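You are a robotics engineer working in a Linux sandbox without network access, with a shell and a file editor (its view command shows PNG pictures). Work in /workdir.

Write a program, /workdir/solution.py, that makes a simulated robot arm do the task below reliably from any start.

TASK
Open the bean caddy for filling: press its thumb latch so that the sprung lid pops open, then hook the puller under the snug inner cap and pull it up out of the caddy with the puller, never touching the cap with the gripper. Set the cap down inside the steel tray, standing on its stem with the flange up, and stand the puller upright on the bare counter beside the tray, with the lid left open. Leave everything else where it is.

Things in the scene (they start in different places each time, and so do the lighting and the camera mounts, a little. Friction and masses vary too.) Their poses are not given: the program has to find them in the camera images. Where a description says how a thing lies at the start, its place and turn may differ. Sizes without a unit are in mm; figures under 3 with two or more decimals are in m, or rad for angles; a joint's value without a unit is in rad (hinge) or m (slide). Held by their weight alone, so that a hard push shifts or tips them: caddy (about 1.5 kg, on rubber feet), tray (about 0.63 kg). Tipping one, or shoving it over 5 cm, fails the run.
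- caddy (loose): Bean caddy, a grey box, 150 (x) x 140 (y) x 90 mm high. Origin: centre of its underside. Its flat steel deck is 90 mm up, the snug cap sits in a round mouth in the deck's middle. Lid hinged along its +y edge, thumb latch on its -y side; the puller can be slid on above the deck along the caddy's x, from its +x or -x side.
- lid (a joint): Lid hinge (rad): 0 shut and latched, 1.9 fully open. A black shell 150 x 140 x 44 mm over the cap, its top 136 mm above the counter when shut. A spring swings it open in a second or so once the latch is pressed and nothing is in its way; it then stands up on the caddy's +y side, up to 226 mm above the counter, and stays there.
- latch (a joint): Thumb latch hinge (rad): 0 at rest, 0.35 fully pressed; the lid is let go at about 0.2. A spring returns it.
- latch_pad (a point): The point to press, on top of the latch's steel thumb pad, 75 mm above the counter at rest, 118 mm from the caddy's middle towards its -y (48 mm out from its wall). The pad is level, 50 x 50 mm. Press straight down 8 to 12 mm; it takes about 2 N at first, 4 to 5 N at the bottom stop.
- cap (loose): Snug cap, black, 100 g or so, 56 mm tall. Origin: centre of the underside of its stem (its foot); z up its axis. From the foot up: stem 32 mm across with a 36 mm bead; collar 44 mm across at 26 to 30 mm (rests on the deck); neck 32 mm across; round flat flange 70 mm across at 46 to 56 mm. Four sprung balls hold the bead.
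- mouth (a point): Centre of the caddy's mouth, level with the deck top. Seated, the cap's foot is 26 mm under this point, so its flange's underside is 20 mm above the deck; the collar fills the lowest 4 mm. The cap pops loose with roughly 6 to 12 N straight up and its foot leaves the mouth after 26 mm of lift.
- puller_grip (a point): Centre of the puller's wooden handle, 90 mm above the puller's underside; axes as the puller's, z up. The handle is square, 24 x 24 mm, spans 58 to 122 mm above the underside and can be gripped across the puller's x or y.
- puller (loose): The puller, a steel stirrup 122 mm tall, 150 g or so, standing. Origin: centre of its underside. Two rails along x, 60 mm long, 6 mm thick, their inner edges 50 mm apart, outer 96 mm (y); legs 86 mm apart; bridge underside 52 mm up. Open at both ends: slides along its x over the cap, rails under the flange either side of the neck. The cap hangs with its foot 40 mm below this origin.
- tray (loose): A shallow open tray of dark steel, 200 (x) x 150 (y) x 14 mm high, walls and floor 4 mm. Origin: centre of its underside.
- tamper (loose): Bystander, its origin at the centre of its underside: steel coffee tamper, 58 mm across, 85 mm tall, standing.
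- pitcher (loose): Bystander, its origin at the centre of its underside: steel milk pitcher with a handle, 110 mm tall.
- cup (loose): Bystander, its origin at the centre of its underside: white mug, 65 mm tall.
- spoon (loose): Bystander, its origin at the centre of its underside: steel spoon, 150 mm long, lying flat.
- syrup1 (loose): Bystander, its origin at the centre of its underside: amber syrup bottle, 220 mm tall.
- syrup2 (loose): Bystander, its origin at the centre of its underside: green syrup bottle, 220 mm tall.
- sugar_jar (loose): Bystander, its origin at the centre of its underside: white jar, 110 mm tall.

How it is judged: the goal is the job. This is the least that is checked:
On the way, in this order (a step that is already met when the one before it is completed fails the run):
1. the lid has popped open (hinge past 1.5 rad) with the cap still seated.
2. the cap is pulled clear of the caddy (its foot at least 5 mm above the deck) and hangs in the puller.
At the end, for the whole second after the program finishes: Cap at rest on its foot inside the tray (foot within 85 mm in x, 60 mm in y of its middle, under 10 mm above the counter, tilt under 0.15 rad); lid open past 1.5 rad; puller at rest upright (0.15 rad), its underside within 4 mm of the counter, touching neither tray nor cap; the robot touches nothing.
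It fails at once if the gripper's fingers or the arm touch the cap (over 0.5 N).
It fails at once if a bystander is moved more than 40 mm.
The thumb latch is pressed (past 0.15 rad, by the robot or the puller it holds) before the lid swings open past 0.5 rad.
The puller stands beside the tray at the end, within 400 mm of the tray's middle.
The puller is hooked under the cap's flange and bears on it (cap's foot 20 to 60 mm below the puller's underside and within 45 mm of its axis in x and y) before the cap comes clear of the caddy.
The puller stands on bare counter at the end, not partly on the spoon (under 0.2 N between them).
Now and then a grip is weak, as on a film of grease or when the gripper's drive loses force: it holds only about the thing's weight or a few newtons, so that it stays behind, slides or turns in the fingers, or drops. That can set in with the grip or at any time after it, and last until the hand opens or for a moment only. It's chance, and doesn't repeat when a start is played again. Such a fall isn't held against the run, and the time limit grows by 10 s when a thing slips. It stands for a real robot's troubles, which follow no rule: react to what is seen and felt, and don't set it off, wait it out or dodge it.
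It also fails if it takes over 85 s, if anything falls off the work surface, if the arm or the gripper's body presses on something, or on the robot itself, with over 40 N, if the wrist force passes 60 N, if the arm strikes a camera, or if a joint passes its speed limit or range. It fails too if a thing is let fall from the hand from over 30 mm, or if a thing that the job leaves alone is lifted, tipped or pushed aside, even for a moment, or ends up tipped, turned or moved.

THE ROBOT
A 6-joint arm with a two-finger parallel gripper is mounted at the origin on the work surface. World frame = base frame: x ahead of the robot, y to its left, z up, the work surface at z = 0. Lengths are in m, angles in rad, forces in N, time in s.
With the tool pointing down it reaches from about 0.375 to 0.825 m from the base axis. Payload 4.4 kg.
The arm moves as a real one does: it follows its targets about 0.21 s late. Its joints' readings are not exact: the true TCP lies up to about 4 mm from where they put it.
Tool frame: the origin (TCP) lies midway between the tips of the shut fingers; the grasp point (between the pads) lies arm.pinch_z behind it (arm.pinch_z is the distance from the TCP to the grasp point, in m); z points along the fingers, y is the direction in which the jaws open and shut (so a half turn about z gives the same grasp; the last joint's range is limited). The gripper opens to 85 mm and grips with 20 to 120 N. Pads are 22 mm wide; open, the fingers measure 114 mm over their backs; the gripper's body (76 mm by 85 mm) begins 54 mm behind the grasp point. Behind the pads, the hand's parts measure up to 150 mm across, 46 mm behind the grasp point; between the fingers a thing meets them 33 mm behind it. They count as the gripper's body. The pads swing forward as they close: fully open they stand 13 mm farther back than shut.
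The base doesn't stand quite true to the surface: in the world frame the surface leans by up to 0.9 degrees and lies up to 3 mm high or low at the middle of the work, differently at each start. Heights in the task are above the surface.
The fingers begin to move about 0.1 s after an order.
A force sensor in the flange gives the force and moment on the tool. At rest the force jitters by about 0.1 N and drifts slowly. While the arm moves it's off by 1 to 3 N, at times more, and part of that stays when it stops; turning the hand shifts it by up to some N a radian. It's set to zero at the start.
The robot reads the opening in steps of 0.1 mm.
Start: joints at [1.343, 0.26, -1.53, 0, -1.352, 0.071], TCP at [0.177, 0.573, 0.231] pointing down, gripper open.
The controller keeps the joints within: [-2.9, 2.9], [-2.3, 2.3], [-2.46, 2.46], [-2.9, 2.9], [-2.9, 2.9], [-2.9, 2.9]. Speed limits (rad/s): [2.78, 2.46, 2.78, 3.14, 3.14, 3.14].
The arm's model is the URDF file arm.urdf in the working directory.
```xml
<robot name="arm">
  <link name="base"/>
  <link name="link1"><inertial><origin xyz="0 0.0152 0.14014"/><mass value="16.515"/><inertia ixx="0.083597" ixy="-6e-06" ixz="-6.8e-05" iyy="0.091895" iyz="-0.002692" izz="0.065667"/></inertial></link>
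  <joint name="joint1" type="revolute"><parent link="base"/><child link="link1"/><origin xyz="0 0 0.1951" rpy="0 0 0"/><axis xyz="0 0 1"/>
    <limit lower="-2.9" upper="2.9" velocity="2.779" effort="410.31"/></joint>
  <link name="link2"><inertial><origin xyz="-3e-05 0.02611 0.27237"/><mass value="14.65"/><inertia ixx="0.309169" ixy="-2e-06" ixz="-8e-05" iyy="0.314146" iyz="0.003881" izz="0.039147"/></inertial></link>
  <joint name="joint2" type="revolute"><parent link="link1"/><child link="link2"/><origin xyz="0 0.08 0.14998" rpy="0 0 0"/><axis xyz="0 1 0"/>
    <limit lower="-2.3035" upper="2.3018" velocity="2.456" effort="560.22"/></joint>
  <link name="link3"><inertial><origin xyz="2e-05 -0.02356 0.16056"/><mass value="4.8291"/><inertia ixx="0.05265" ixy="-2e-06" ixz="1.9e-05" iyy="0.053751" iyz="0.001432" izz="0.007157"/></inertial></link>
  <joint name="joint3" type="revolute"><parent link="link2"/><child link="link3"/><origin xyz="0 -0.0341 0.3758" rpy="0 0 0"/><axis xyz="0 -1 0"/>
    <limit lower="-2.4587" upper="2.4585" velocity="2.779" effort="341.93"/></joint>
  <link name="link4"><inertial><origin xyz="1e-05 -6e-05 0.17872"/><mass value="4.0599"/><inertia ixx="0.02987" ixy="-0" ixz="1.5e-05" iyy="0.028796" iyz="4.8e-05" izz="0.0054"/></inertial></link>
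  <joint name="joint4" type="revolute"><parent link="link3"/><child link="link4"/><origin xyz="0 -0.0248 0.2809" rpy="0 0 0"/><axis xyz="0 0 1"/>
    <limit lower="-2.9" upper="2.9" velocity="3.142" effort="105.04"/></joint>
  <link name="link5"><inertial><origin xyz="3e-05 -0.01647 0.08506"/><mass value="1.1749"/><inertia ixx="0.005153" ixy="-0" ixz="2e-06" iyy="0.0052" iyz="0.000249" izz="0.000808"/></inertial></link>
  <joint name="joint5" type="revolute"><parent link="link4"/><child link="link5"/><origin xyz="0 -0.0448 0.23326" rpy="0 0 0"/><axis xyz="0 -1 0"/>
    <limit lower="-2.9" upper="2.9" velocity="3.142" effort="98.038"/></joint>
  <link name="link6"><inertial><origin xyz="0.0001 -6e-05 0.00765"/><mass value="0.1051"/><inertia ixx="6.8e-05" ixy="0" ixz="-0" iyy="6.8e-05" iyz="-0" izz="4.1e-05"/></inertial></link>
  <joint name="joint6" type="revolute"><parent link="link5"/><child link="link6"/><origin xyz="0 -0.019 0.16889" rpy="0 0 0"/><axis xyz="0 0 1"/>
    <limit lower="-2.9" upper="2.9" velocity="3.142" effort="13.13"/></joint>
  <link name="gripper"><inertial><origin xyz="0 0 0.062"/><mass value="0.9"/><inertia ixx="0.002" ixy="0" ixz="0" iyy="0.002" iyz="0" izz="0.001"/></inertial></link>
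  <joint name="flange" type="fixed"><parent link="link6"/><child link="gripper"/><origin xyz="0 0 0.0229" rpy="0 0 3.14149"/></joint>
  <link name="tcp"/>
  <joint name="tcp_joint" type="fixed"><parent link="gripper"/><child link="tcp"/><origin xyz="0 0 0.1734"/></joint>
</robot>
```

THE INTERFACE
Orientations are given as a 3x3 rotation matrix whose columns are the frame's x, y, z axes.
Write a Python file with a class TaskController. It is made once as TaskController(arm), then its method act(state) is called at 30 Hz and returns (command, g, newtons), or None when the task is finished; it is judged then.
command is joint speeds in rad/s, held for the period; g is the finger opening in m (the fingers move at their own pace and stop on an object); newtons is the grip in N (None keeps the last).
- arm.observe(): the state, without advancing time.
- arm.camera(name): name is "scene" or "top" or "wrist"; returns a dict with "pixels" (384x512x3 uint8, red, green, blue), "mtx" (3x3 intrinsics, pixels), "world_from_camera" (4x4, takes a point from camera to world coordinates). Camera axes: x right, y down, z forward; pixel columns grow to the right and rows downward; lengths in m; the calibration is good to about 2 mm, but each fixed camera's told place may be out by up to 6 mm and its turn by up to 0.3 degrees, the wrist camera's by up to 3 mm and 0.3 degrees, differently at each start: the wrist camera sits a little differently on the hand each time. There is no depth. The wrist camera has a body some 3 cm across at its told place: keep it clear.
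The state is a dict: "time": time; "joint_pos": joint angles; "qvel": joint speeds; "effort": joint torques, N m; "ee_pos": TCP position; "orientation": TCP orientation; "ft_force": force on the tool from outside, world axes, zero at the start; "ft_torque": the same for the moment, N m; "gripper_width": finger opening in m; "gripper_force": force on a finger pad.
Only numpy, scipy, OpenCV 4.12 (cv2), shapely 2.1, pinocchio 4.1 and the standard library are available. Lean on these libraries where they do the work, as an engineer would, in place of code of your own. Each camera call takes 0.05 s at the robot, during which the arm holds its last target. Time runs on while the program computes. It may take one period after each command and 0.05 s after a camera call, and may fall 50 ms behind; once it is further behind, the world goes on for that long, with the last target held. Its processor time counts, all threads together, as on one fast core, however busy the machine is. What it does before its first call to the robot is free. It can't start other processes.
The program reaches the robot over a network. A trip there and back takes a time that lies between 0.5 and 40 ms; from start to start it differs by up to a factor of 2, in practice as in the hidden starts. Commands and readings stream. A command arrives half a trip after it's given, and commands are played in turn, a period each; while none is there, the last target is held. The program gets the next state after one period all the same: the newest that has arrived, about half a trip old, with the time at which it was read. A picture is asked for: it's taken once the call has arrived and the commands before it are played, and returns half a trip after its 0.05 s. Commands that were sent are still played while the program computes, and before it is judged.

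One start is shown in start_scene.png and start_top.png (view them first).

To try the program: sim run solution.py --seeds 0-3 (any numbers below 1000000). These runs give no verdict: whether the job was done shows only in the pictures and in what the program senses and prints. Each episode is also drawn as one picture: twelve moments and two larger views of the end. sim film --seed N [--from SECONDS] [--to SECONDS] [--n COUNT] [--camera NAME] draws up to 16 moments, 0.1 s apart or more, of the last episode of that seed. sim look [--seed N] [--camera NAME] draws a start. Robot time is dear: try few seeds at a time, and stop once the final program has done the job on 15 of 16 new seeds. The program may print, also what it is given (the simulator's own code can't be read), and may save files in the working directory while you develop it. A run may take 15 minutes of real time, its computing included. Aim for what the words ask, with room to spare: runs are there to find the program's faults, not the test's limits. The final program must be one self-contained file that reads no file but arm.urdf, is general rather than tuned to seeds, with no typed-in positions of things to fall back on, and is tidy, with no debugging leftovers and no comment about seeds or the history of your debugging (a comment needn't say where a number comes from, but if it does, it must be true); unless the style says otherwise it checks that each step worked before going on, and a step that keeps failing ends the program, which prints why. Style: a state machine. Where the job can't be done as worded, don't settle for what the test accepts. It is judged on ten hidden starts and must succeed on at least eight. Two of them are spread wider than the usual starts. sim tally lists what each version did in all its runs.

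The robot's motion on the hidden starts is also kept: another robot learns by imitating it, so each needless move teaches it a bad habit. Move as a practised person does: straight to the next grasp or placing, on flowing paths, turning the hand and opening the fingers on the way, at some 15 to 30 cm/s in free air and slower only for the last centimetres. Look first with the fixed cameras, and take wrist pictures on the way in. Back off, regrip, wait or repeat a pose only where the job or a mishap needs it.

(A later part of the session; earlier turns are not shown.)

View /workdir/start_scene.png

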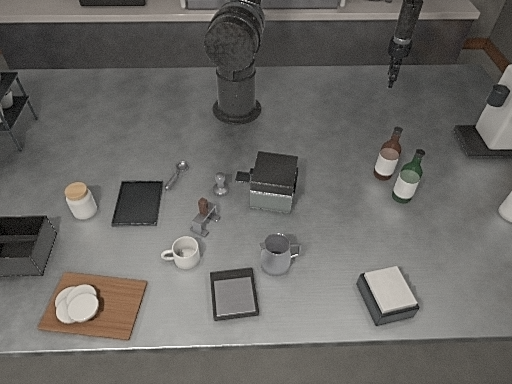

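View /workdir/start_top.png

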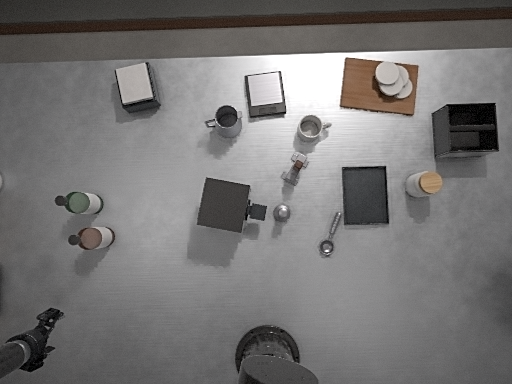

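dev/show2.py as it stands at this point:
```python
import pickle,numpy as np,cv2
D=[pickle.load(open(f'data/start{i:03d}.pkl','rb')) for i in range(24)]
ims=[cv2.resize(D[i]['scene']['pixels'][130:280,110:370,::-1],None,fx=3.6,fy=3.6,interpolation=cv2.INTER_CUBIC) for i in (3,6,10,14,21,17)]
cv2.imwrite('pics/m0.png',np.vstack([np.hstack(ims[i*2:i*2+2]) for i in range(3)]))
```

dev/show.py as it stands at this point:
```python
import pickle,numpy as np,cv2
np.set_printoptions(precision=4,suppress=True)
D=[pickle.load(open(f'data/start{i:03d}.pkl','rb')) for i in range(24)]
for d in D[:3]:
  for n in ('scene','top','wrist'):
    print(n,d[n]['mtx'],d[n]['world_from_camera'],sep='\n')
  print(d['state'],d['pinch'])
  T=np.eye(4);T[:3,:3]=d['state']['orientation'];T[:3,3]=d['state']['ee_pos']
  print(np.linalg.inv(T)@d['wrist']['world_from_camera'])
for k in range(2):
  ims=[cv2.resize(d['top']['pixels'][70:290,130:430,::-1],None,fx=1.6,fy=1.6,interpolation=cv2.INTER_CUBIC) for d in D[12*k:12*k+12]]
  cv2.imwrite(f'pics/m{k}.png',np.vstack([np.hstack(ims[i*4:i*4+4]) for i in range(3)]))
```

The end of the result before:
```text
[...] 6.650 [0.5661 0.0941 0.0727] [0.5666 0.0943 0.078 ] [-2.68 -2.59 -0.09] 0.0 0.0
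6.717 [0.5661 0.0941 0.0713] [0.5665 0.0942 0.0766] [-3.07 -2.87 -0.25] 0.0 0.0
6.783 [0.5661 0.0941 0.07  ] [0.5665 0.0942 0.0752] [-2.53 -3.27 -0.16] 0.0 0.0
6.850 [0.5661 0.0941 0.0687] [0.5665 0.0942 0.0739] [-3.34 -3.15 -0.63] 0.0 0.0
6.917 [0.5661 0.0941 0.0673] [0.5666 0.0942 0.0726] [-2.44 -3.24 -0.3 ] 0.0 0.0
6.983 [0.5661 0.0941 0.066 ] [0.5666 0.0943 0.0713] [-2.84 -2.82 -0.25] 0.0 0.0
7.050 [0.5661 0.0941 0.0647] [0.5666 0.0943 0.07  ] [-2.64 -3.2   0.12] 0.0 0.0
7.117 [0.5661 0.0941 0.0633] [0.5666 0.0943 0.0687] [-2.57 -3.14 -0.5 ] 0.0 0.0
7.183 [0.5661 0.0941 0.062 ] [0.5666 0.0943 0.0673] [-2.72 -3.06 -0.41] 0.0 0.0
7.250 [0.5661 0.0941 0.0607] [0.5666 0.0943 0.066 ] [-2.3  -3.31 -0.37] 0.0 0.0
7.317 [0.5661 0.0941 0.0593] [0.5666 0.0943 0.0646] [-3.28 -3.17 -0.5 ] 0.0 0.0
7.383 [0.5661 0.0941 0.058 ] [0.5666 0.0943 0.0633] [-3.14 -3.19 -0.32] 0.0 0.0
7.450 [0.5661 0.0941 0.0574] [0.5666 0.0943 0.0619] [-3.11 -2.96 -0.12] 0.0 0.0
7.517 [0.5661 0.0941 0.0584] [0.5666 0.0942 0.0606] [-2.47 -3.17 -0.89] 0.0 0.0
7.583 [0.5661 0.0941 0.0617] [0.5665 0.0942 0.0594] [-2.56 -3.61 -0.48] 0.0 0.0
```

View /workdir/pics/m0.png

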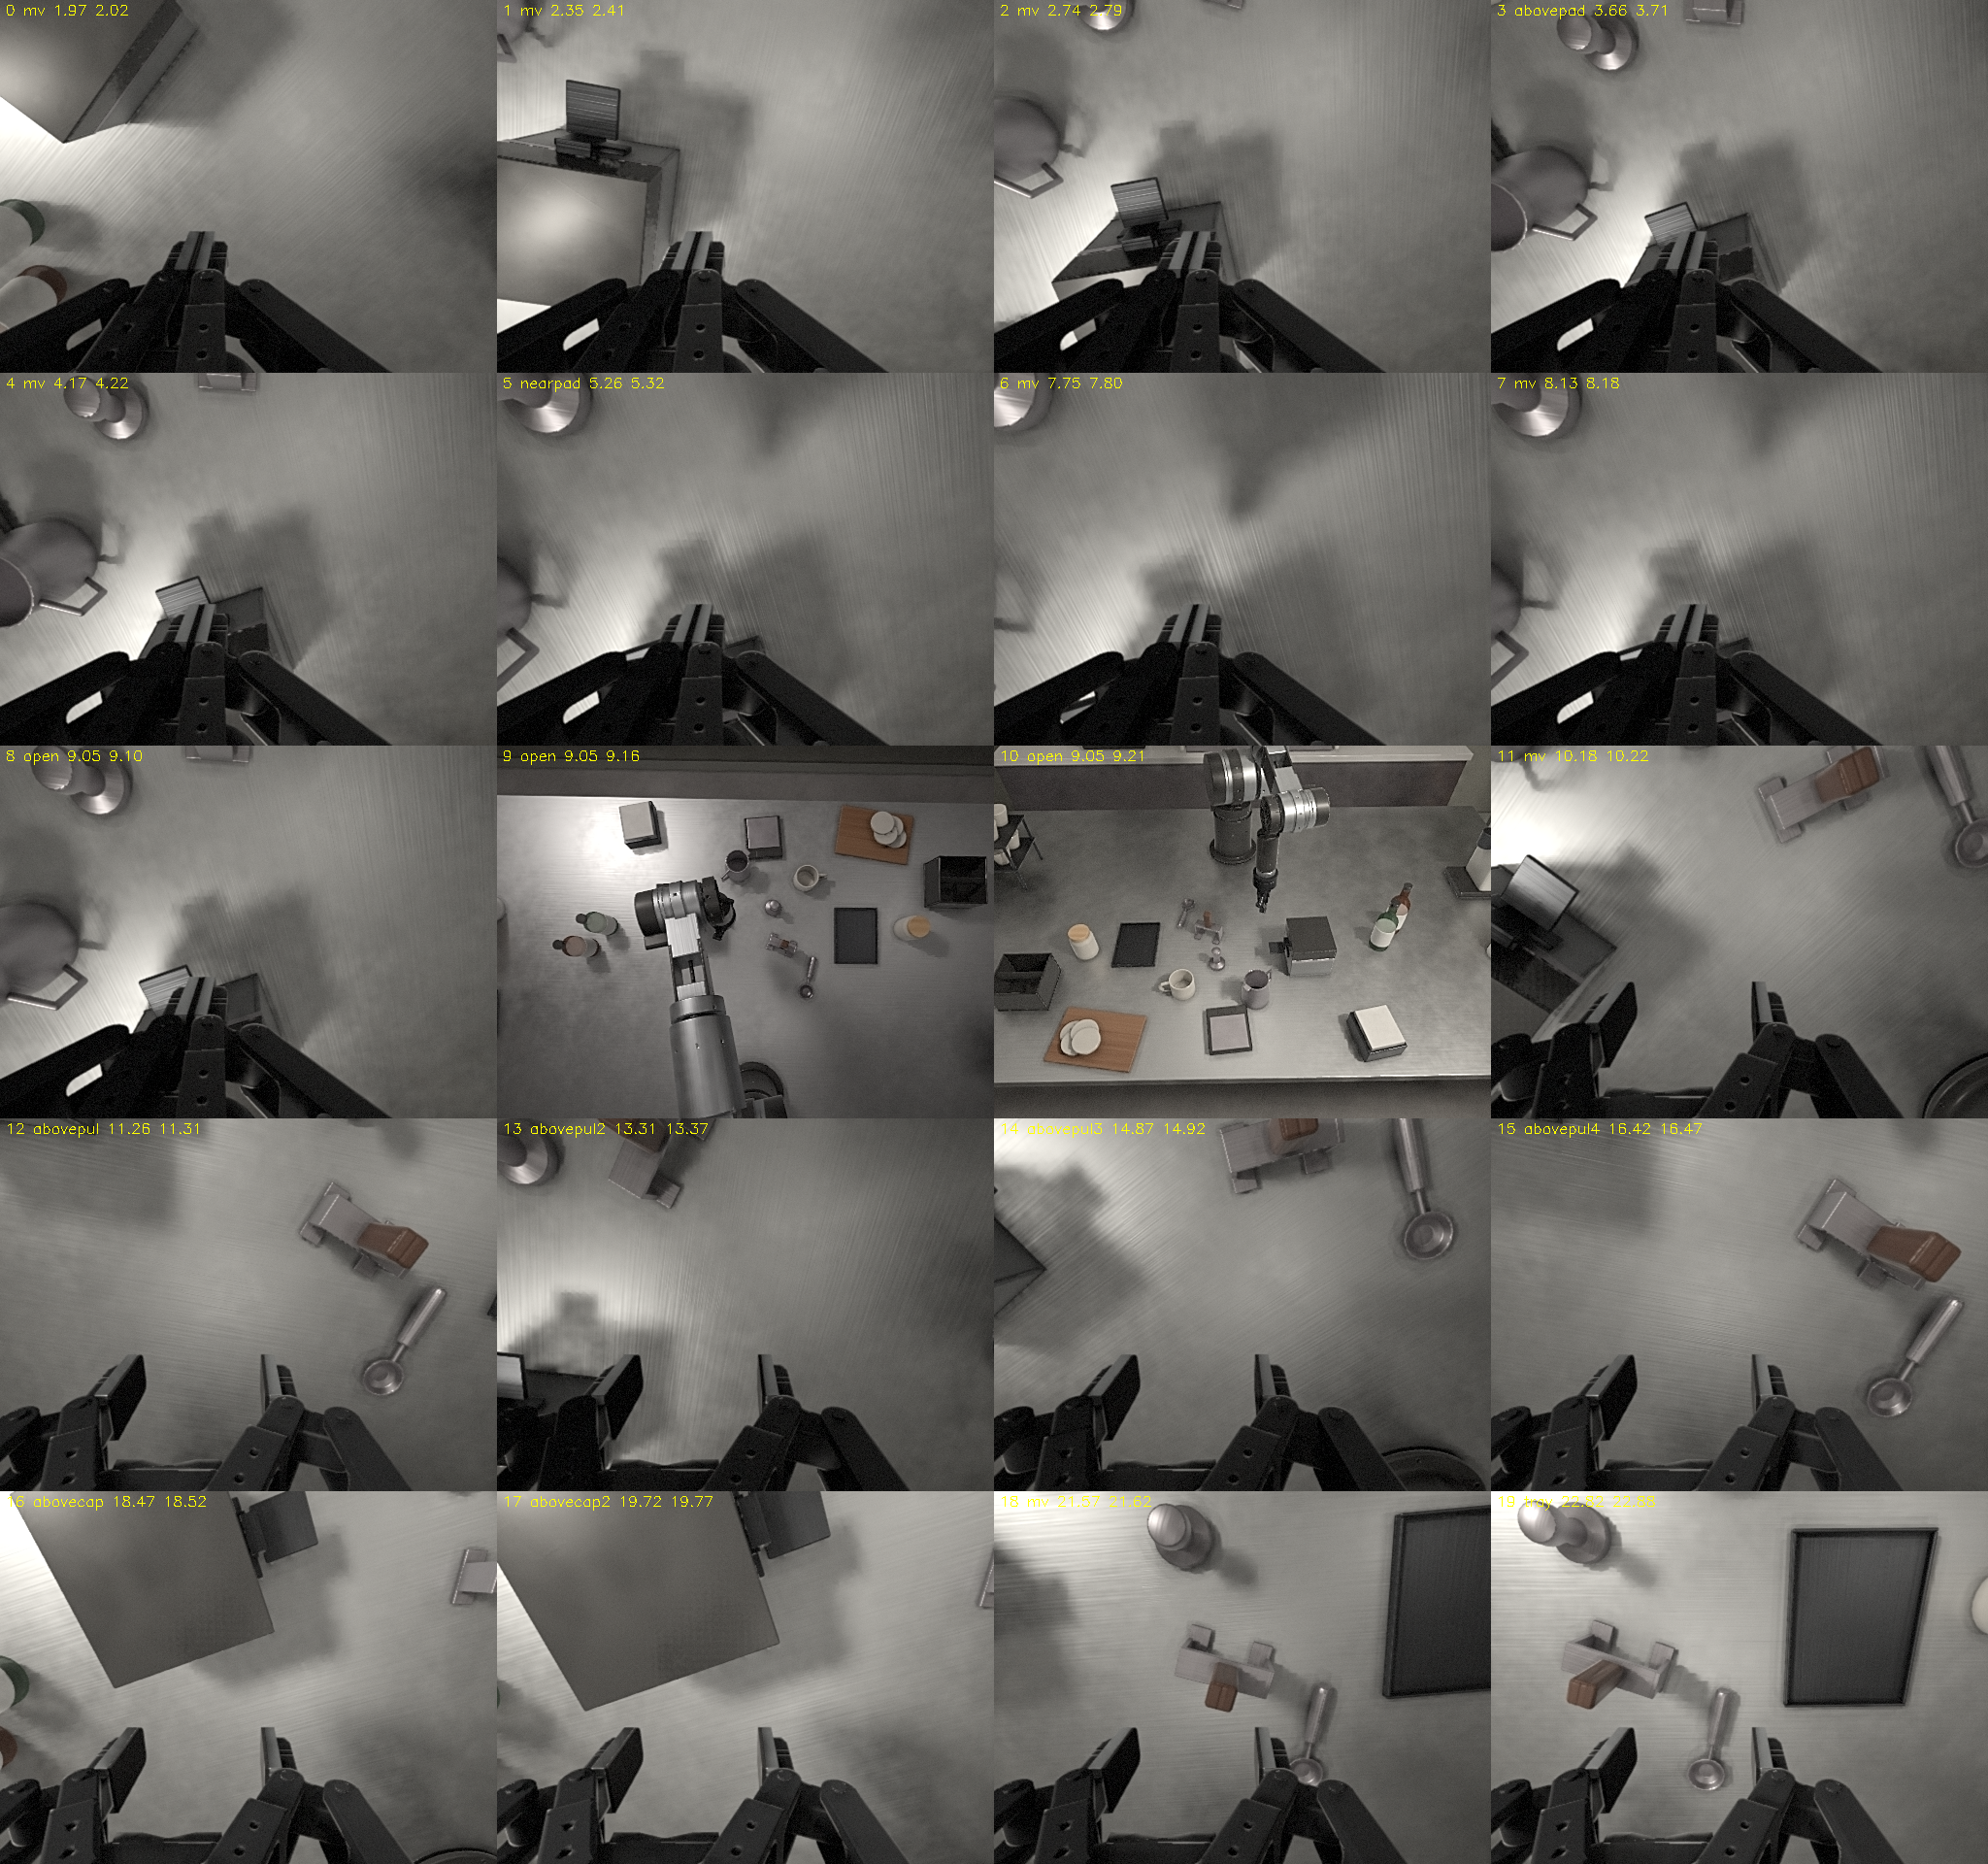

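```bash
cd /workdir; python3 - <<'E'
import pickle,numpy as np,cv2
log,pics=pickle.load(open('data/explore.pkl','rb'))
def cr(i,x,y,w=200,h=160): return cv2.resize(pics[i][2]['pixels'][y:y+h,x:x+w,::-1],None,fx=4.5,fy=4.5,interpolation=cv2.INTER_CUBIC)
cv2.imwrite('pics/m0.png',np.vstack([np.hstack([cr(15,300,40),cr(19,40,100)]),np.hstack([cr(1,10,70),cr(16,180,0)])]))
E
```

View /workdir/pics/m0.png

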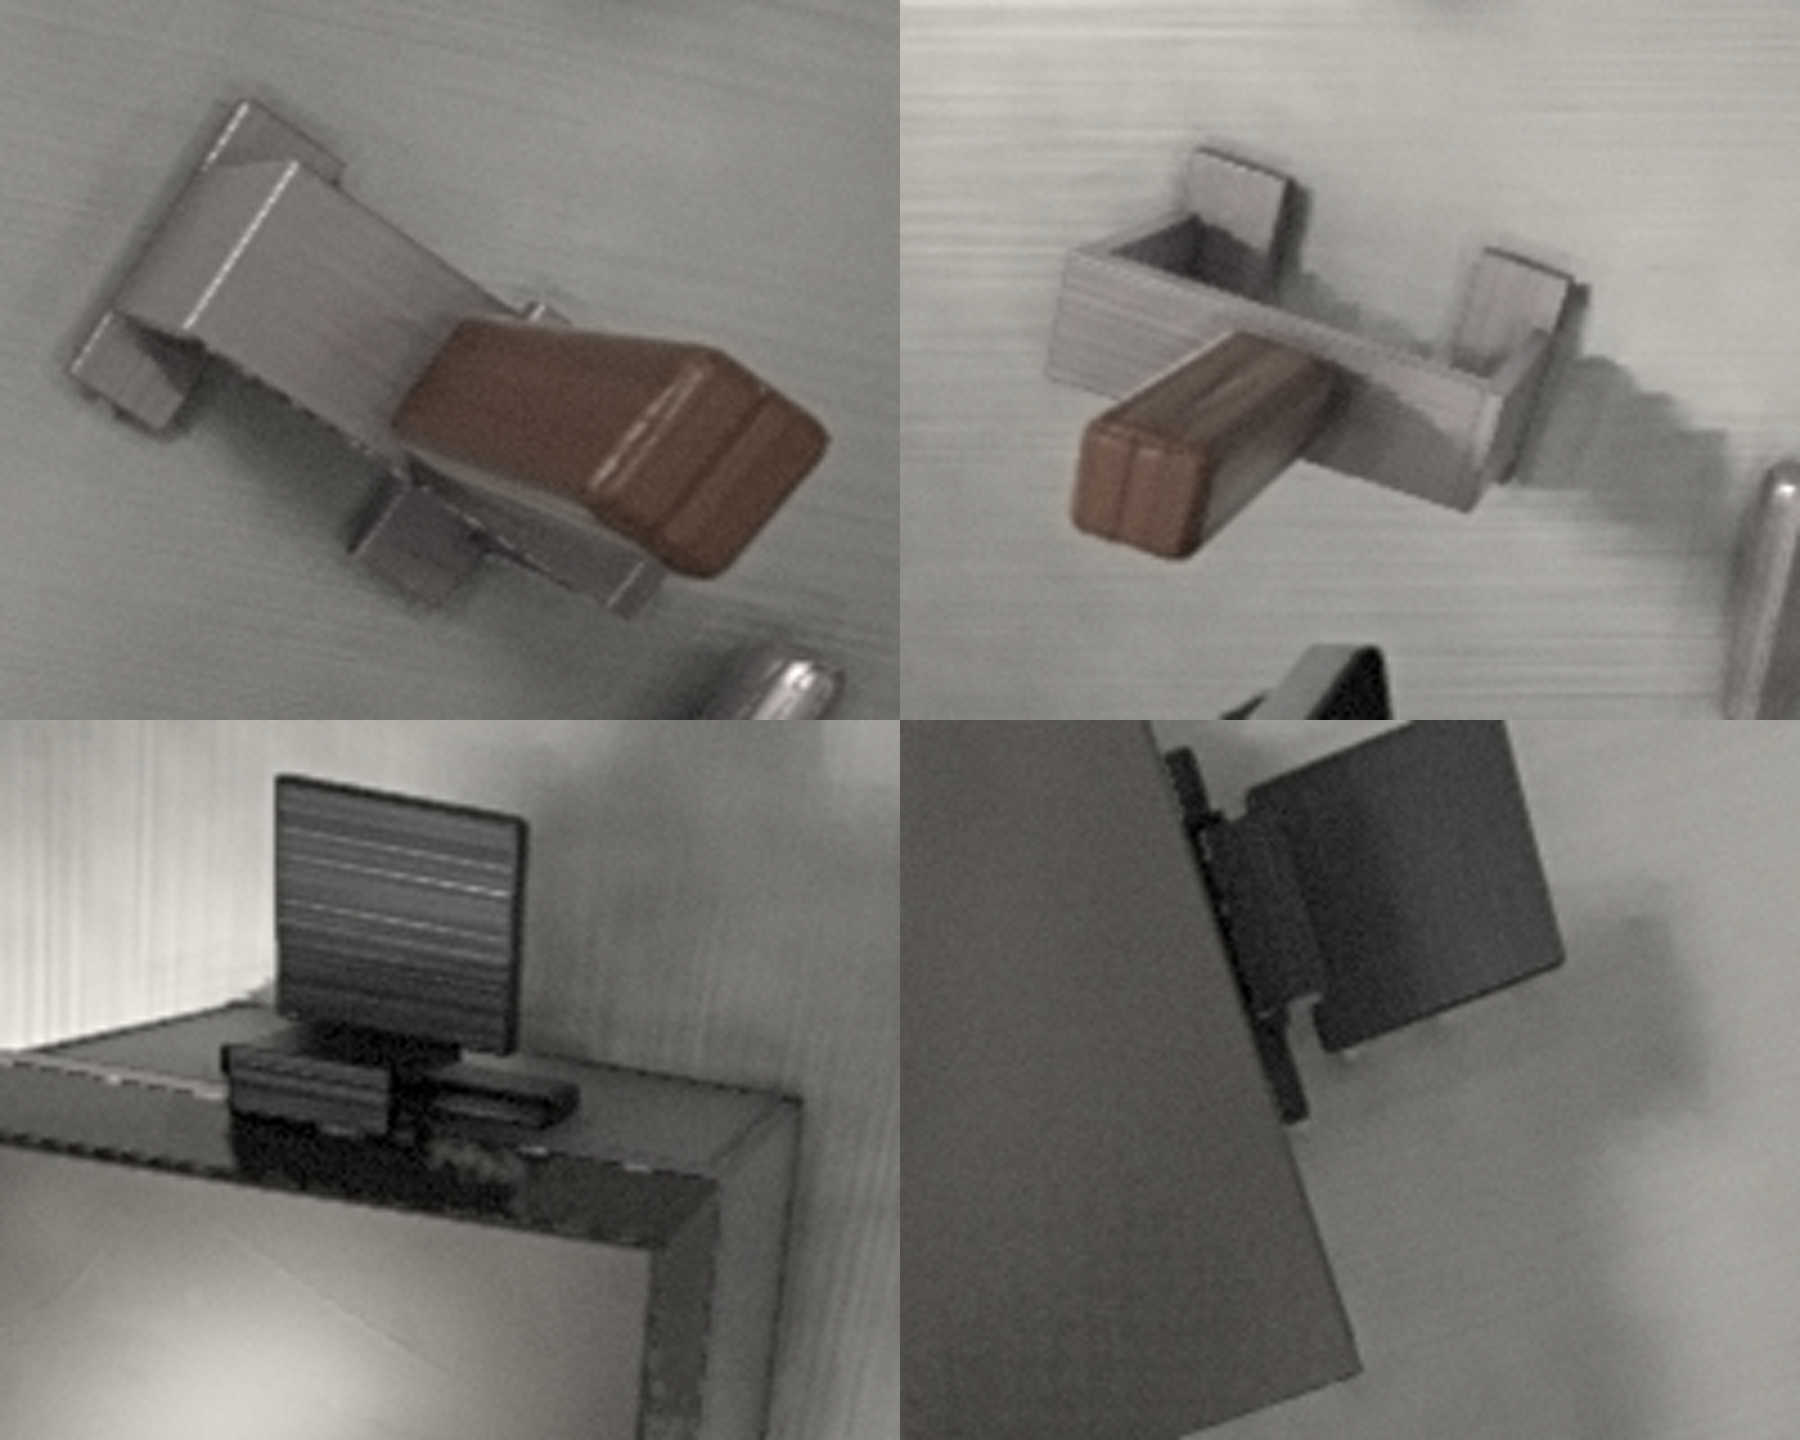

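```bash
cd /workdir; cat > dev/vis.py <<'E'
import itertools

import cv2
import numpy as np
import pinocchio as pin
from scipy import fft
from scipy.stats import qmc

cv2.setNumThreads(1)
MM = 1e-3


# ---------------------------------------------------------------- geometry

def pose(x, y, z, yaw):
    """4x4 pose of an upright frame."""
    T = np.eye(4)
    T[:3, :3] = pin.rpy.rpyToMatrix(0, 0, float(yaw))
    T[:3, 3] = x, y, z
    return T


def yaw_of(T):
    return np.arctan2(T[1, 0], T[0, 0])


def tilt_of(T):
    return np.arccos(np.clip(T[2, 2], -1, 1))


def apply(T, points):
    return np.asarray(points) @ T[:3, :3].T + T[:3, 3]


def nearest_angle(angle, to, period):
    """The angle equal to `angle` modulo `period` that lies nearest `to`."""
    return angle + period * np.round((to - angle) / period)


class Shape:
    """Boxes and upright discs (given in mm), with points sampled along their edges.

    boxes: (x0, x1, y0, y1, z0, z1); discs: (radius, z0, z1) about the z axis.
    """

    def __init__(self, boxes=(), discs=(), step=5):
        self.boxes = np.reshape(boxes, (-1, 3, 2)) * MM
        self.discs = np.reshape(discs, (-1, 3)) * MM
        rows = []
        for box, along in itertools.product(self.boxes, range(3)):
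            a, b = (along + 1) % 3, (along + 2) % 3
            count = int(np.ptp(box[along]) / (step * MM))
            for i, j, k in itertools.product((0, 1), (0, 1), range(count)):
                p, axes = np.zeros(3), np.eye(3)
                p[along] = box[along, 0] + np.ptp(box[along]) * (k + .5) / count
                p[a], p[b] = box[a, i], box[b, j]
                rows.append((p, axes[along], axes[a] * (2 * i - 1), axes[b] * (2 * j - 1)))
        for radius, *heights in self.discs:
            angles = np.linspace(0, 2 * np.pi, int(2 * np.pi * radius / (step * MM)), endpoint=False)
            for i, angle in itertools.product((0, 1), angles):
                out = np.array([np.cos(angle), np.sin(angle), 0])
                rows.append((radius * out + (0, 0, heights[i]), (-out[1], out[0], 0), out, (0, 0, 2 * i - 1)))
        p, t, n1, n2 = np.moveaxis(np.array(rows, float), 1, 0)
        # Where two parts join flush there is no edge to be seen.
        crease = self._inside(p + 3e-4 * (n1 - n2)) == self._inside(p + 3e-4 * (n2 - n1))
        crease |= self._inside(p + 3e-4 * (n1 + n2))
        self.points, self.tangents, self.outward = p[crease], t[crease], (n1 + n2)[crease]

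    def _inside(self, p):
        lo, hi = self.boxes[:, :, 0], self.boxes[:, :, 1]
        hit = ((p[:, None] > lo) & (p[:, None] < hi)).all(2).any(1)
        for radius, z0, z1 in self.discs:
            hit |= (np.hypot(p[:, 0], p[:, 1]) < radius) & (p[:, 2] > z0) & (p[:, 2] < z1)
        return hit

    def hides(self, points, eye, grow=0.):
        """Which of the points this shape hides from the eye (all in the shape's frame)."""
        ray = eye - points + 1e-9
        ends = (self.boxes + (-grow, grow) - points[:, None, :, None]) / ray[:, None, :, None]
        near = np.minimum(ends[..., 0], ends[..., 1]).max(2)
        far = np.maximum(ends[..., 0], ends[..., 1]).min(2)
        hidden = (np.maximum(near, 1e-3) < np.minimum(far, 1)).any(1)
        closest = -(points[:, :2] * ray[:, :2]).sum(1) / (ray[:, :2] ** 2).sum(1)
        for radius, z0, z1 in self.discs:
            ends = (np.array([[z0 - grow], [z1 + grow]]) - points[:, 2]) / ray[:, 2]
            near, far = np.maximum(ends.min(0), 1e-3), ends.max(0)
            at = points[:, :2] + np.clip(closest, near, far)[:, None] * ray[:, :2]
            hidden |= (near < far) & (np.hypot(*at.T) < radius + grow)
        return hidden


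PAD_BOX = (-25, 25, -143, -93, 71, 75)
CADDY_SHUT = Shape([(-75, 75, -70, 70, 0, 136), PAD_BOX], step=7)
TRAY = Shape([(-100, 100, -75, 75, 0, 14)], step=7)
PULLER = Shape([(-30, 30, 25, 48, 0, 6), (-30, 30, -48, -25, 0, 6),
                (-15, 15, 43, 48, 6, 52), (-15, 15, -48, -43, 6, 52),
                (-15, 15, -48, 48, 52, 58), (-12, 12, -12, 12, 58, 122)], step=4)


# ---------------------------------------------------------------- vision

class View:
    """One picture with its calibration."""

    def __init__(self, shot):
        self.K, self.T = np.array(shot["mtx"]), np.array(shot["world_from_camera"])
        self.eye = self.T[:3, 3]
        r, g, b = cv2.split(cv2.log(shot["pixels"].astype(np.float32) + 30))
        self.grey = (r + g + b) / 3
        self.warmth = r - (g + b) / 2
        self.image = cv2.merge([self.grey, 1.5 * self.warmth])
        self.size = np.array(self.grey.shape[::-1])
        self.blockers = []  # (shape, pose) of things that stand in the line of sight

    def project(self, points):
        p = (points - self.eye) @ self.T[:3, :3] @ self.K.T
        return p[..., :2] / np.maximum(p[..., 2:], 1e-3)


class EdgeProfiles:
    """Edge strength across each visible edge point of a shape, `reach` pixels to either side."""

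    def __init__(self, shape, T, views, reach):
        parts = [self._sample(shape, T, view, reach) for view in views]
        self.strength, self.jacobian = (np.concatenate(part) for part in zip(*parts))
        self.reach = reach

    @staticmethod
    def _sample(shape, T, view, reach):
        seen = ~shape.hides(shape.points + 1e-5 * shape.outward, apply(np.linalg.inv(T), view.eye))
        p, t = apply(T, shape.points[seen]), shape.tangents[seen] @ T[:3, :3].T
        uv = view.project(p)
        along = view.project(p + MM * t) - uv
        length = np.hypot(*along.T)
        keep = ((uv > 4) & (uv < view.size - 5)).all(1) & (length > .25 * length.max(initial=0))
        for blocker, at in view.blockers:
            back = np.linalg.inv(at)
            keep &= ~blocker.hides(apply(back, p), apply(back, view.eye), 1.5 * MM)
        if not keep.any():
            return np.zeros((0, 2 * reach + 1)), np.zeros((0, 6))
        p, uv, along = p[keep], uv[keep], along[keep] / length[keep, None]
        across = along[:, ::-1] * (1, -1)
        shift = np.stack([((view.project(p + 1e-4 * e) - uv) * across).sum(1) for e in np.eye(3)], 1) / 1e-4
        line = uv[:, None] + np.arange(-reach - 1, reach + 2)[:, None] * across[:, None]
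        profile = sum(cv2.remap(view.image, (line + s * along[:, None]).astype(np.float32), None, cv2.INTER_LINEAR,
                                borderMode=cv2.BORDER_REPLICATE) for s in (-2, -1, 0, 1, 2)) / 5
        slope = np.linalg.norm(profile[:, 2:] - profile[:, :-2], axis=2)
        slope = cv2.GaussianBlur(slope, (5, 1), .8)
        return slope / (slope + .08), np.hstack([shift, np.cross(p - T[:3, 3], shift)])

    def score(self, deltas):
        """Mean edge strength under the outline for each small displacement in deltas."""
        at = np.clip(deltas @ self.jacobian.T + self.reach, 0, 2 * self.reach).astype(np.float32)
        rows = np.broadcast_to(np.arange(len(self.strength), dtype=np.float32), at.shape)
        return cv2.remap(self.strength.astype(np.float32), at, np.ascontiguousarray(rows), cv2.INTER_LINEAR).mean(1)

    def settle(self, delta, spread, offset):
        """Robust least squares onto the nearest edges; the pose is `offset` from its prior already."""
        s = self.strength
        left, mid, right = s[:, :-2], s[:, 1:-1], s[:, 2:]
        peak = (mid >= left) & (mid > right)
        where = np.arange(1 - self.reach, self.reach) + .5 * (left - right) / np.minimum(left - 2 * mid + right, -1e-6)
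        J, rows = self.jacobian * spread, np.arange(len(s))
        for width in (2., 1.5, 1., 1., .7, .7):
            miss = where - (self.jacobian @ delta)[:, None]
            weight = peak * mid ** 2 / (1 + (miss / width) ** 2) ** 2
            best = weight.argmax(1)
            w, target = weight[rows, best], np.where(peak[rows, best], where[rows, best], 0)
            delta = spread * np.linalg.solve(J.T @ (w[:, None] * J) + np.eye(6),
                                             J.T @ (w * target) - offset / np.maximum(spread, 1e-9))
        return delta


TRIALS = qmc.Halton(6, seed=0).random(2500) * 2 - 1


def displaced(T, delta):
    moved = T.copy()
    moved[:3, :3] = pin.exp3(delta[3:]) @ T[:3, :3]
    moved[:3, 3] += delta[:3]
    return moved


def fit(shape, T, views, spread):
    """Pose of the shape that best fits the pictures, within about `spread` (x, y, z, turns about them) of T.

    Returns the pose and its contrast: how much stronger the edges are on the outline than just beside it.
    """
    spread = np.array(spread, float)
    scale = max(view.K[0, 0] / np.linalg.norm(T[:3, 3] - view.eye) for view in views)
    wide = EdgeProfiles(shape, T, views, int(scale * (1.5 * spread[:3].max() + .06 * spread[3:].max())) + 4)
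    if len(wide.strength) < 12:
        return T, 0.
    trials = TRIALS * spread
    starts = trials[np.argsort(-wide.score(trials))[:4]]
    settled = np.array([wide.settle(start, spread, np.zeros(6)) for start in starts])
    delta = settled[wide.score(settled).argmax()]
    T = displaced(T, delta)
    close = EdgeProfiles(shape, T, views, 6)
    if len(close.strength) < 12:
        return T, 0.
    delta = close.settle(np.zeros(6), spread, delta)
    return displaced(T, delta), close.score(delta[None])[0] - close.strength.mean()


class Plan:
    """A top-down grid over the part of the counter the arm works on."""
    CELL = .004
    X, Y = np.meshgrid(.2 + CELL * np.arange(180), CELL * np.arange(-150, 150), indexing="ij")
    IN_REACH = (np.hypot(X, Y) > .3) & (np.hypot(X, Y) < .87)

    @classmethod
    def rectify(cls, view, image, z):
        """The image as it falls on the level plane at height z."""
        corners = np.float32([(0, 0), (0, 100), (100, 100), (100, 0)])
        rows, columns = corners[:, 1].astype(int), corners[:, 0].astype(int)
        uv = view.project(np.c_[cls.X[rows, columns], cls.Y[rows, columns], np.full(4, z)])
        H = cv2.getPerspectiveTransform(corners, uv.astype(np.float32))
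        return cv2.warpPerspective(image, H, cls.X.shape[::-1], flags=cv2.INTER_LINEAR | cv2.WARP_INVERSE_MAP,
                                   borderMode=cv2.BORDER_REPLICATE)

    @classmethod
    def gradient(cls, view, z):
        grey = cls.rectify(view, view.grey, z)
        return (cv2.Sobel(grey, cv2.CV_32F, 0, 1) + 1j * cv2.Sobel(grey, cv2.CV_32F, 1, 0)) / 4

    @classmethod
    def edges(cls, view, z):
        """Edge map whose phase is twice the edge's direction, so that light and dark sides count alike."""
        g = cls.gradient(view, z)
        size = np.abs(g) + 1e-6
        return g * g / (size * (size + .1))

    @classmethod
    def cell(cls, xy):
        index = np.round((np.asarray(xy) - (cls.X[0, 0], cls.Y[0, 0])) / cls.CELL).astype(int)
        return tuple(np.moveaxis(np.clip(index, 0, np.array(cls.X.shape) - 1), -1, 0))


class Finder:
    """Finds a shape anywhere on the plan by correlating its level edges with the fixed cameras' pictures."""

    def __init__(self, shape, heights, period, turns):
        self.shape, self.heights = shape, np.array(heights) * MM
        self.yaws = np.arange(turns) * period / turns
        self.spectra = np.zeros((turns, len(heights), *Plan.X.shape), np.complex64)
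        for (i, yaw), (j, z) in itertools.product(enumerate(self.yaws), enumerate(self.heights)):
            level = (np.abs(shape.points[:, 2] - z) < 1e-6) & (shape.tangents[:, 2] == 0)
            turn = pose(0, 0, 0, yaw)
            p, t = apply(turn, shape.points[level]), apply(turn, shape.tangents[level])
            cells = np.round(p[:, :2] / Plan.CELL).astype(int)
            template = np.zeros(Plan.X.shape, np.complex64)
            np.add.at(template, (cells[:, 0], cells[:, 1]), -(t[:, 0] + 1j * t[:, 1]) ** 2)
            self.spectra[i, j] = fft.fft2(template).conj()

    def find(self, views, bonus=0., tries=3):
        """Generator: returns (pose, contrast) of the best match; `bonus` weights places on the plan."""
        maps = [np.array([fft.fft2(Plan.edges(view, z)) for z in self.heights]) for view in views]
        best, best_yaw = np.full(Plan.X.shape, -np.inf, np.float32), np.zeros(Plan.X.shape, np.float32)
        slack = np.ones((3, 3), np.uint8)  # the cameras disagree by a few millimetres
        for yaw, spectrum in zip(self.yaws, self.spectra):
            score = sum(cv2.dilate(np.ascontiguousarray(fft.ifft2((m * spectrum).sum(0)).real), slack) for m in maps)
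            best_yaw[score > best] = yaw
            np.maximum(best, score, out=best)
            yield
        best = best * Plan.IN_REACH * (1 + bonus)
        found = []
        for _ in range(tries):
            at = np.unravel_index(best.argmax(), best.shape)
            guess = pose(Plan.X[at], Plan.Y[at], 0, best_yaw[at])
            fits = [fit(self.shape, guess, [view], (.01, .01, 0, 0, 0, .6 * self.yaws[1])) for view in views]
            found.append((best[at], fits))
            best[np.hypot(Plan.X - Plan.X[at], Plan.Y - Plan.Y[at]) < .04] = 0
            yield
        return found


def wood(view):
    """How much a small patch is warmer in colour than its surroundings."""
    return cv2.GaussianBlur(view.warmth, (0, 0), 1.5) - cv2.blur(view.warmth, (21, 21))
E
cat > dev/t1.py <<'E'
import sys,pickle,time; sys.path.insert(0,'dev')
from vis import *
np.set_printoptions(precision=3,suppress=True,linewidth=200)
def run(g):
    try:
        while 1: next(g)
    except StopIteration as e: return e.value
def draw(im,v,shape,T,col,ox,oy,s):
    seen=~shape.hides(shape.points+1e-5*shape.outward,apply(np.linalg.inv(T),v.eye))
    for u in v.project(apply(T,shape.points[seen])): cv2.circle(im,(int(((u[0]-ox)+.5)*s),int(((u[1]-oy)+.5)*s)),0,col,-1)
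if __name__=='__main__':
  F=[Finder(CADDY_SHUT,(136,75),2*np.pi,72),Finder(TRAY,(14,),np.pi,45),Finder(PULLER,(6,58,122),np.pi,18)]
  ims=[]
  for i in range(24):
    d=pickle.load(open(f'data/start{i:03d}.pkl','rb')); V=[View(d['top']),View(d['scene'])]
    im=cv2.resize(d['top']['pixels'][70:290,130:430,::-1],None,fx=1.6,fy=1.6,interpolation=cv2.INTER_CUBIC)
    for k,f in enumerate(F):
        t=time.time(); b=0
        if k==2:
            w=[cv2.dilate(Plan.rectify(v,wood(v),z),np.ones((3,3))) for v,z in zip(V,(.115,.095))]; b=np.clip(np.minimum(*w),0,.1)*30
        r=run(f.find(V,b)); t=time.time()-t
        (A,a),(B,bb)=r[0][1]
        print(i,'CTP'[k],f'{t:.2f}',[(round(float(s)),round(float(x[0][1]),2),round(float(x[1][1]),2)) for s,x in r],A[:2,3],round(yaw_of(A),2),(B-A)[:2,3]*1000,round(yaw_of(B)-yaw_of(A),3), k==2 and [round(float(x[Plan.cell(A[:2,3])]),2) for x in w])
        draw(im,V[0],f.shape,A,(0,255,0),130,70,1.6)
    ims.append(im)
  for k in range(2): cv2.imwrite(f'pics/m{k}.png',np.vstack([np.hstack(ims[12*k+i*4:12*k+i*4+4]) for i in range(3)]))
E
OMP_NUM_THREADS=1 OPENBLAS_NUM_THREADS=1 python3 dev/t1.py
```

```text
0 C 0.37 [(97, 0.24, 0.15), (61, 0.07, 0.27), (49, 0.14, 0.04)] [0.554 0.243] -0.34 [14.596 -4.475] -0.039 False
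0 T 0.22 [(139, 0.31, 0.25), (66, 0.15, 0.11), (64, 0.17, 0.11)] [ 0.542 -0.181] 2.84 [-14.474   1.096] 0.008 False
0 P 0.28 [(250, 0.15, 0.15), (102, 0.02, 0.03), (98, 0.02, 0.04)] [0.644 0.029] 1.18 [-19.028  -0.852] 0.001 [0.16, 0.06]
1 C 0.34 [(120, 0.27, 0.27), (56, 0.17, 0.01), (53, 0.06, 0.06)] [0.638 0.218] 0.31 [10.697 -7.887] -0.007 False
1 T 0.22 [(143, 0.36, 0.29), (72, 0.16, 0.13), (68, 0.15, 0.14)] [ 0.604 -0.277] 0.03 [12.499 -8.549] 0.01 False
1 P 0.27 [(374, 0.18, 0.19), (120, 0.02, 0.05), (102, 0.03, 0.02)] [ 0.529 -0.091] 0.36 [ 10.577 -10.156] -0.029 [0.12, 0.08]
2 C 0.32 [(121, 0.26, 0.26), (62, 0.07, 0.1), (57, 0.1, 0.14)] [0.601 0.146] -0.04 [-4.377  4.038] -0.001 False
2 T 0.21 [(150, 0.28, 0.29), (77, 0.05, 0.27), (70, 0.21, 0.11)] [ 0.533 -0.443] 2.98 [ 6.722 10.202] -0.001 False
2 P 0.20 [(293, 0.16, 0.15), (155, 0.02, 0.03), (138, 0.01, 0.07)] [ 0.563 -0.136] 2.81 [ 0.817 10.17 ] -0.038 [0.16, 0.12]
3 C 0.34 [(127, 0.29, 0.28), (57, 0.08, 0.08), (56, 0.02, 0.08)] [0.604 0.212] -0.3 [-7.179  2.642] 0.01 False
3 T 0.25 [(162, 0.39, 0.38), (83, 0.19, 0.23), (72, 0.23, 0.2)] [ 0.519 -0.199] -0.02 [-5.892 -1.799] 0.013 False
3 P 0.28 [(219, 0.22, 0.25), (109, 0.02, 0.06), (99, 0.04, 0.07)] [0.434 0.031] 0.21 [-7.854 -1.115] -0.027 [0.14, 0.03]
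4 C 0.34 [(119, 0.22, 0.18), (64, 0.05, 0.01), (62, 0.04, 0.1)] [0.624 0.249] 0.06 [4.476 2.324] 0.002 False
4 T 0.22 [(162, 0.33, 0.29), (76, 0.15, 0.12), (72, 0.15, 0.14)] [ 0.554 -0.357] 0.01 [11.493  4.261] 0.002 False
4 P 0.27 [(317, 0.15, 0.16), (141, 0.03, 0.03), (127, -0.01, 0.05)] [ 0.512 -0.1  ] 2.8 [8.365 7.809] -0.001 [0.15, 0.13]
5 C 0.32 [(121, 0.22, 0.22), (63, 0.14, 0.11), (60, 0.05, 0.02)] [0.677 0.141] -3.01 [ 0.118 -4.496] 0.007 False
5 T 0.23 [(158, 0.33, 0.28), (75, 0.14, 0.09), (74, 0.14, 0.13)] [ 0.558 -0.428] 2.98 [ 8.913 -4.827] 0.011 False
5 P 0.24 [(350, 0.17, 0.13), (129, 0.03, 0.02), (123, 0.03, 0.05)] [ 0.525 -0.041] 0.7 [-1.169 -3.879] 0.045 [0.16, 0.15]
6 C 0.31 [(141, 0.27, 0.33), (60, 0.08, 0.12), (53, 0.11, 0.15)] [0.477 0.163] -0.09 [1.172 1.617] 0.009 False
6 T 0.21 [(161, 0.38, 0.31), (85, 0.26, 0.21), (78, 0.18, 0.14)] [ 0.646 -0.237] 0.22 [6.286 0.953] -0.001 False
6 P 0.23 [(228, 0.16, 0.23), (118, 0.02, 0.05), (114, 0.01, 0.04)] [ 0.567 -0.073] 2.93 [1.101 1.283] 0.063 [0.09, 0.05]
7 C 0.27 [(129, 0.23, 0.28), (55, 0.06, 0.03), (54, 0.09, 0.11)] [0.645 0.188] -0.19 [-4.873  6.424] 0.003 False
7 T 0.19 [(162, 0.33, 0.29), (71, 0.16, 0.12), (69, 0.15, 0.12)] [ 0.541 -0.4  ] 3.01 [-0.014  4.821] 0.003 False
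7 P 0.24 [(353, 0.21, 0.17), (132, 0.04, 0.01), (98, 0.02, 0.06)] [0.455 0.031] 2.52 [-2.432  7.292] 0.014 [0.17, 0.17]
8 C 0.31 [(127, 0.25, 0.21), (61, 0.08, 0.11), (57, 0.1, 0.09)] [0.559 0.245] -0.0 [-6.747  1.762] -0.002 False
8 T 0.25 [(147, 0.34, 0.24), (76, 0.07, 0.22), (72, 0.15, 0.09)] [ 0.568 -0.276] 2.92 [-5.156  4.901] 0.01 False
8 P 0.25 [(280, 0.15, 0.13), (130, 0.02, 0.04), (108, 0.05, 0.03)] [ 0.611 -0.079] 2.73 [-8.92  -0.849] 0.036 [0.16, 0.13]
9 C 0.32 [(121, 0.24, 0.23), (62, 0.1, 0.09), (62, 0.16, 0.04)] [0.536 0.26 ] -0.25 [11.997  1.085] 0.004 False
9 T 0.24 [(143, 0.33, 0.35), (72, 0.14, 0.14), (70, 0.17, 0.17)] [ 0.567 -0.375] 3.02 [10.231  2.873] 0.006 False
9 P 0.28 [(245, 0.14, 0.16), (115, 0.01, 0.07), (89, 0.05, 0.08)] [ 0.535 -0.08 ] 2.97 [7.996 2.777] 0.006 [0.18, 0.07]
10 C 0.32 [(118, 0.25, 0.27), (69, 0.17, 0.04), (63, 0.05, 0.08)] [0.505 0.23 ] 0.11 [0.275 5.922] 0.004 False
10 T 0.22 [(150, 0.37, 0.29), (83, 0.18, 0.13), (69, 0.19, 0.16)] [ 0.493 -0.352] 0.09 [7.161 4.184] 0.002 False
10 P 0.25 [(249, 0.21, 0.16), (146, 0.03, 0.06), (113, 0.04, 0.01)] [0.524 0.052] 2.17 [3.024 7.887] -0.013 [0.11, 0.05]
11 C 0.33 [(115, 0.26, 0.25), (66, 0.04, 0.1), (63, 0.1, 0.06)] [0.506 0.237] -0.33 [ 7.597 -2.592] -0.017 False
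11 T 0.21 [(169, 0.34, 0.32), (77, 0.15, 0.13), (76, 0.18, 0.13)] [ 0.547 -0.401] 0.01 [ 6.812 -3.397] 0.003 False
11 P 0.26 [(443, 0.18, 0.25), (154, 0.04, 0.02), (137, 0.01, 0.05)] [ 0.521 -0.105] 0.34 [ 3.237 -6.109] -0.01 [0.13, 0.09]
12 C 0.31 [(115, 0.24, 0.24), (67, 0.13, 0.11), (57, 0.16, 0.08)] [0.525 0.312] -0.17 [-3.24  -2.613] -0.018 False
12 T 0.21 [(151, 0.36, 0.34), (76, 0.19, 0.33), (71, 0.18, 0.15)] [ 0.541 -0.261] 0.19 [-0.994 -1.487] 0.001 False
12 P 0.25 [(282, 0.14, 0.16), (122, 0.0, 0.05), (107, -0.0, 0.04)] [ 0.702 -0.048] 2.62 [-5.345 -4.312] 0.009 [0.13, 0.1]
13 C 0.34 [(107, 0.26, 0.25), (62, 0.09, 0.03), (60, 0.09, 0.12)] [0.494 0.404] -0.23 [12.401 -5.396] -0.002 False
13 T 0.22 [(162, 0.34, 0.28), (73, 0.14, 0.15), (72, 0.14, 0.14)] [ 0.586 -0.205] 0.02 [10.291 -3.978] 0.008 False
13 P 0.24 [(348, 0.17, 0.16), (145, 0.07, 0.05), (124, 0.05, 0.01)] [ 0.634 -0.03 ] 1.15 [ 4.176 -3.454] -0.101 [0.13, 0.09]
14 C 0.34 [(119, 0.25, 0.21), (51, 0.11, 0.04), (49, 0.07, 0.09)] [0.522 0.311] 0.26 [ 2.723 -1.695] 0.006 False
14 T 0.23 [(149, 0.31, 0.35), (71, 0.19, 0.16), (67, 0.17, 0.15)] [ 0.502 -0.266] 2.88 [7.491 0.446] -0.003 False
14 P 0.28 [(326, 0.19, 0.13), (130, 0.02, 0.05), (124, 0.1, 0.1)] [0.52  0.094] 2.48 [ 1.157 -2.522] -0.032 [0.13, 0.09]
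15 C 0.33 [(124, 0.27, 0.28), (67, 0.1, 0.13), (60, 0.19, 0.09)] [0.502 0.167] -0.11 [5.733 1.301] 0.005 False
15 T 0.22 [(142, 0.39, 0.29), (74, 0.25, 0.2), (71, 0.21, 0.13)] [ 0.516 -0.289] 0.16 [15.795 -0.093] 0.004 False
15 P 0.28 [(329, 0.19, 0.14), (99, 0.05, 0.07), (74, 0.01, 0.06)] [ 0.553 -0.011] 2.22 [7.492 1.579] 0.0 [0.09, 0.2]
16 C 0.29 [(127, 0.26, 0.24), (63, 0.16, 0.0), (61, 0.08, 0.1)] [0.486 0.166] -0.09 [10.328 -6.072] 0.007 False
16 T 0.21 [(136, 0.36, 0.31), (74, 0.17, 0.15), (74, 0.17, 0.3)] [ 0.535 -0.322] 0.06 [20.6   -7.861] 0.011 False
16 P 0.27 [(330, 0.21, 0.13), (124, 0.01, 0.03), (101, 0.06, 0.05)] [ 0.424 -0.002] 2.66 [12.426 -5.418] 0.017 [0.12, 0.11]
17 C 0.36 [(135, 0.27, 0.2), (66, 0.07, 0.11), (54, 0.11, 0.09)] [0.542 0.185] 0.08 [9.338 9.576] -0.009 False
17 T 0.23 [(149, 0.37, 0.33), (71, 0.17, 0.13), (69, 0.2, 0.07)] [ 0.521 -0.246] 3.07 [ 9.539 13.388] 0.008 False
17 P 0.27 [(340, 0.19, 0.13), (133, 0.06, 0.04), (112, 0.09, 0.06)] [0.493 0.016] 0.63 [ 2.964 10.027] 0.101 [0.17, 0.12]
18 C 0.35 [(127, 0.27, 0.29), (63, 0.11, 0.03), (57, 0.04, 0.06)] [0.547 0.318] -0.29 [6.379 4.425] 0.0 False
18 T 0.24 [(155, 0.33, 0.29), (76, 0.18, 0.28), (65, 0.17, 0.13)] [ 0.446 -0.429] 0.14 [11.738  3.588] 0.0 False
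18 P 0.25 [(248, 0.2, 0.18), (122, 0.05, 0.04), (115, 0.02, 0.06)] [ 0.427 -0.079] 2.74 [5.793 1.226] 0.019 [0.15, 0.06]
19 C 0.31 [(112, 0.26, 0.16), (67, 0.08, 0.08), (60, 0.2, 0.03)] [0.493 0.312] 0.02 [10.088  0.564] -0.024 False
19 T 0.19 [(147, 0.36, 0.33), (85, 0.09, 0.23), (69, 0.21, 0.06)] [ 0.559 -0.294] 3.01 [1.671 4.367] 0.009 False
19 P 0.19 [(283, 0.18, 0.16), (133, 0.03, 0.04), (132, 0.03, 0.07)] [0.552 0.046] 2.36 [ 3.425 -2.223] 0.0 [0.13, 0.08]
20 C 0.27 [(116, 0.28, 0.22), (65, 0.11, 0.12), (56, 0.14, 0.11)] [0.532 0.287] 3.1 [-10.08   -2.373] -0.002 False
20 T 0.24 [(147, 0.38, 0.31), (79, 0.08, 0.25), (69, 0.19, 0.14)] [ 0.491 -0.278] 2.9 [-4.348 -5.782] 0.007 False
20 P 0.23 [(346, 0.2, 0.15), (166, 0.04, 0.01), (126, 0.03, 0.02)] [0.651 0.01 ] 0.69 [-8.59  -5.438] 0.02 [0.12, 0.07]
21 C 0.32 [(107, 0.24, 0.27), (69, 0.14, 0.03), (64, 0.07, 0.08)] [0.641 0.146] -0.29 [-6.186 -4.633] -0.005 False
21 T 0.21 [(145, 0.35, 0.27), (72, 0.2, 0.13), (69, 0.2, 0.16)] [ 0.485 -0.412] 0.1 [-8.719 -5.845] 0.014 False
21 P 0.25 [(257, 0.15, 0.16), (123, 0.03, 0.05), (86, 0.03, -0.0)] [ 0.656 -0.099] 2.8 [-5.234 -3.491] 0.012 [0.11, 0.13]
22 C 0.32 [(118, 0.24, 0.21), (70, 0.1, 0.09), (65, 0.15, 0.06)] [0.596 0.299] 0.03 [0.135 5.884] -0.005 False
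22 T 0.21 [(155, 0.33, 0.32), (75, 0.19, 0.15), (73, 0.09, 0.26)] [ 0.481 -0.297] -0.0 [-2.284  7.004] 0.003 False
22 P 0.26 [(344, 0.14, 0.17), (124, 0.03, 0.06), (107, 0.02, 0.03)] [ 0.649 -0.089] 1.45 [ 0.563 10.251] 0.017 [0.16, 0.08]
23 C 0.31 [(123, 0.29, 0.23), (57, 0.12, 0.07), (53, 0.09, 0.08)] [0.585 0.217] -0.28 [-2.141  8.424] 0.003 False
23 T 0.22 [(148, 0.36, 0.31), (71, 0.18, 0.13), (69, 0.21, 0.12)] [ 0.513 -0.348] 3.05 [-1.941  8.265] 0.004 False
23 P 0.28 [(385, 0.22, 0.17), (139, 0.03, 0.01), (125, 0.01, 0.04)] [ 0.557 -0.018] 2.08 [-5.001  8.451] 0.011 [0.14, 0.09]
```

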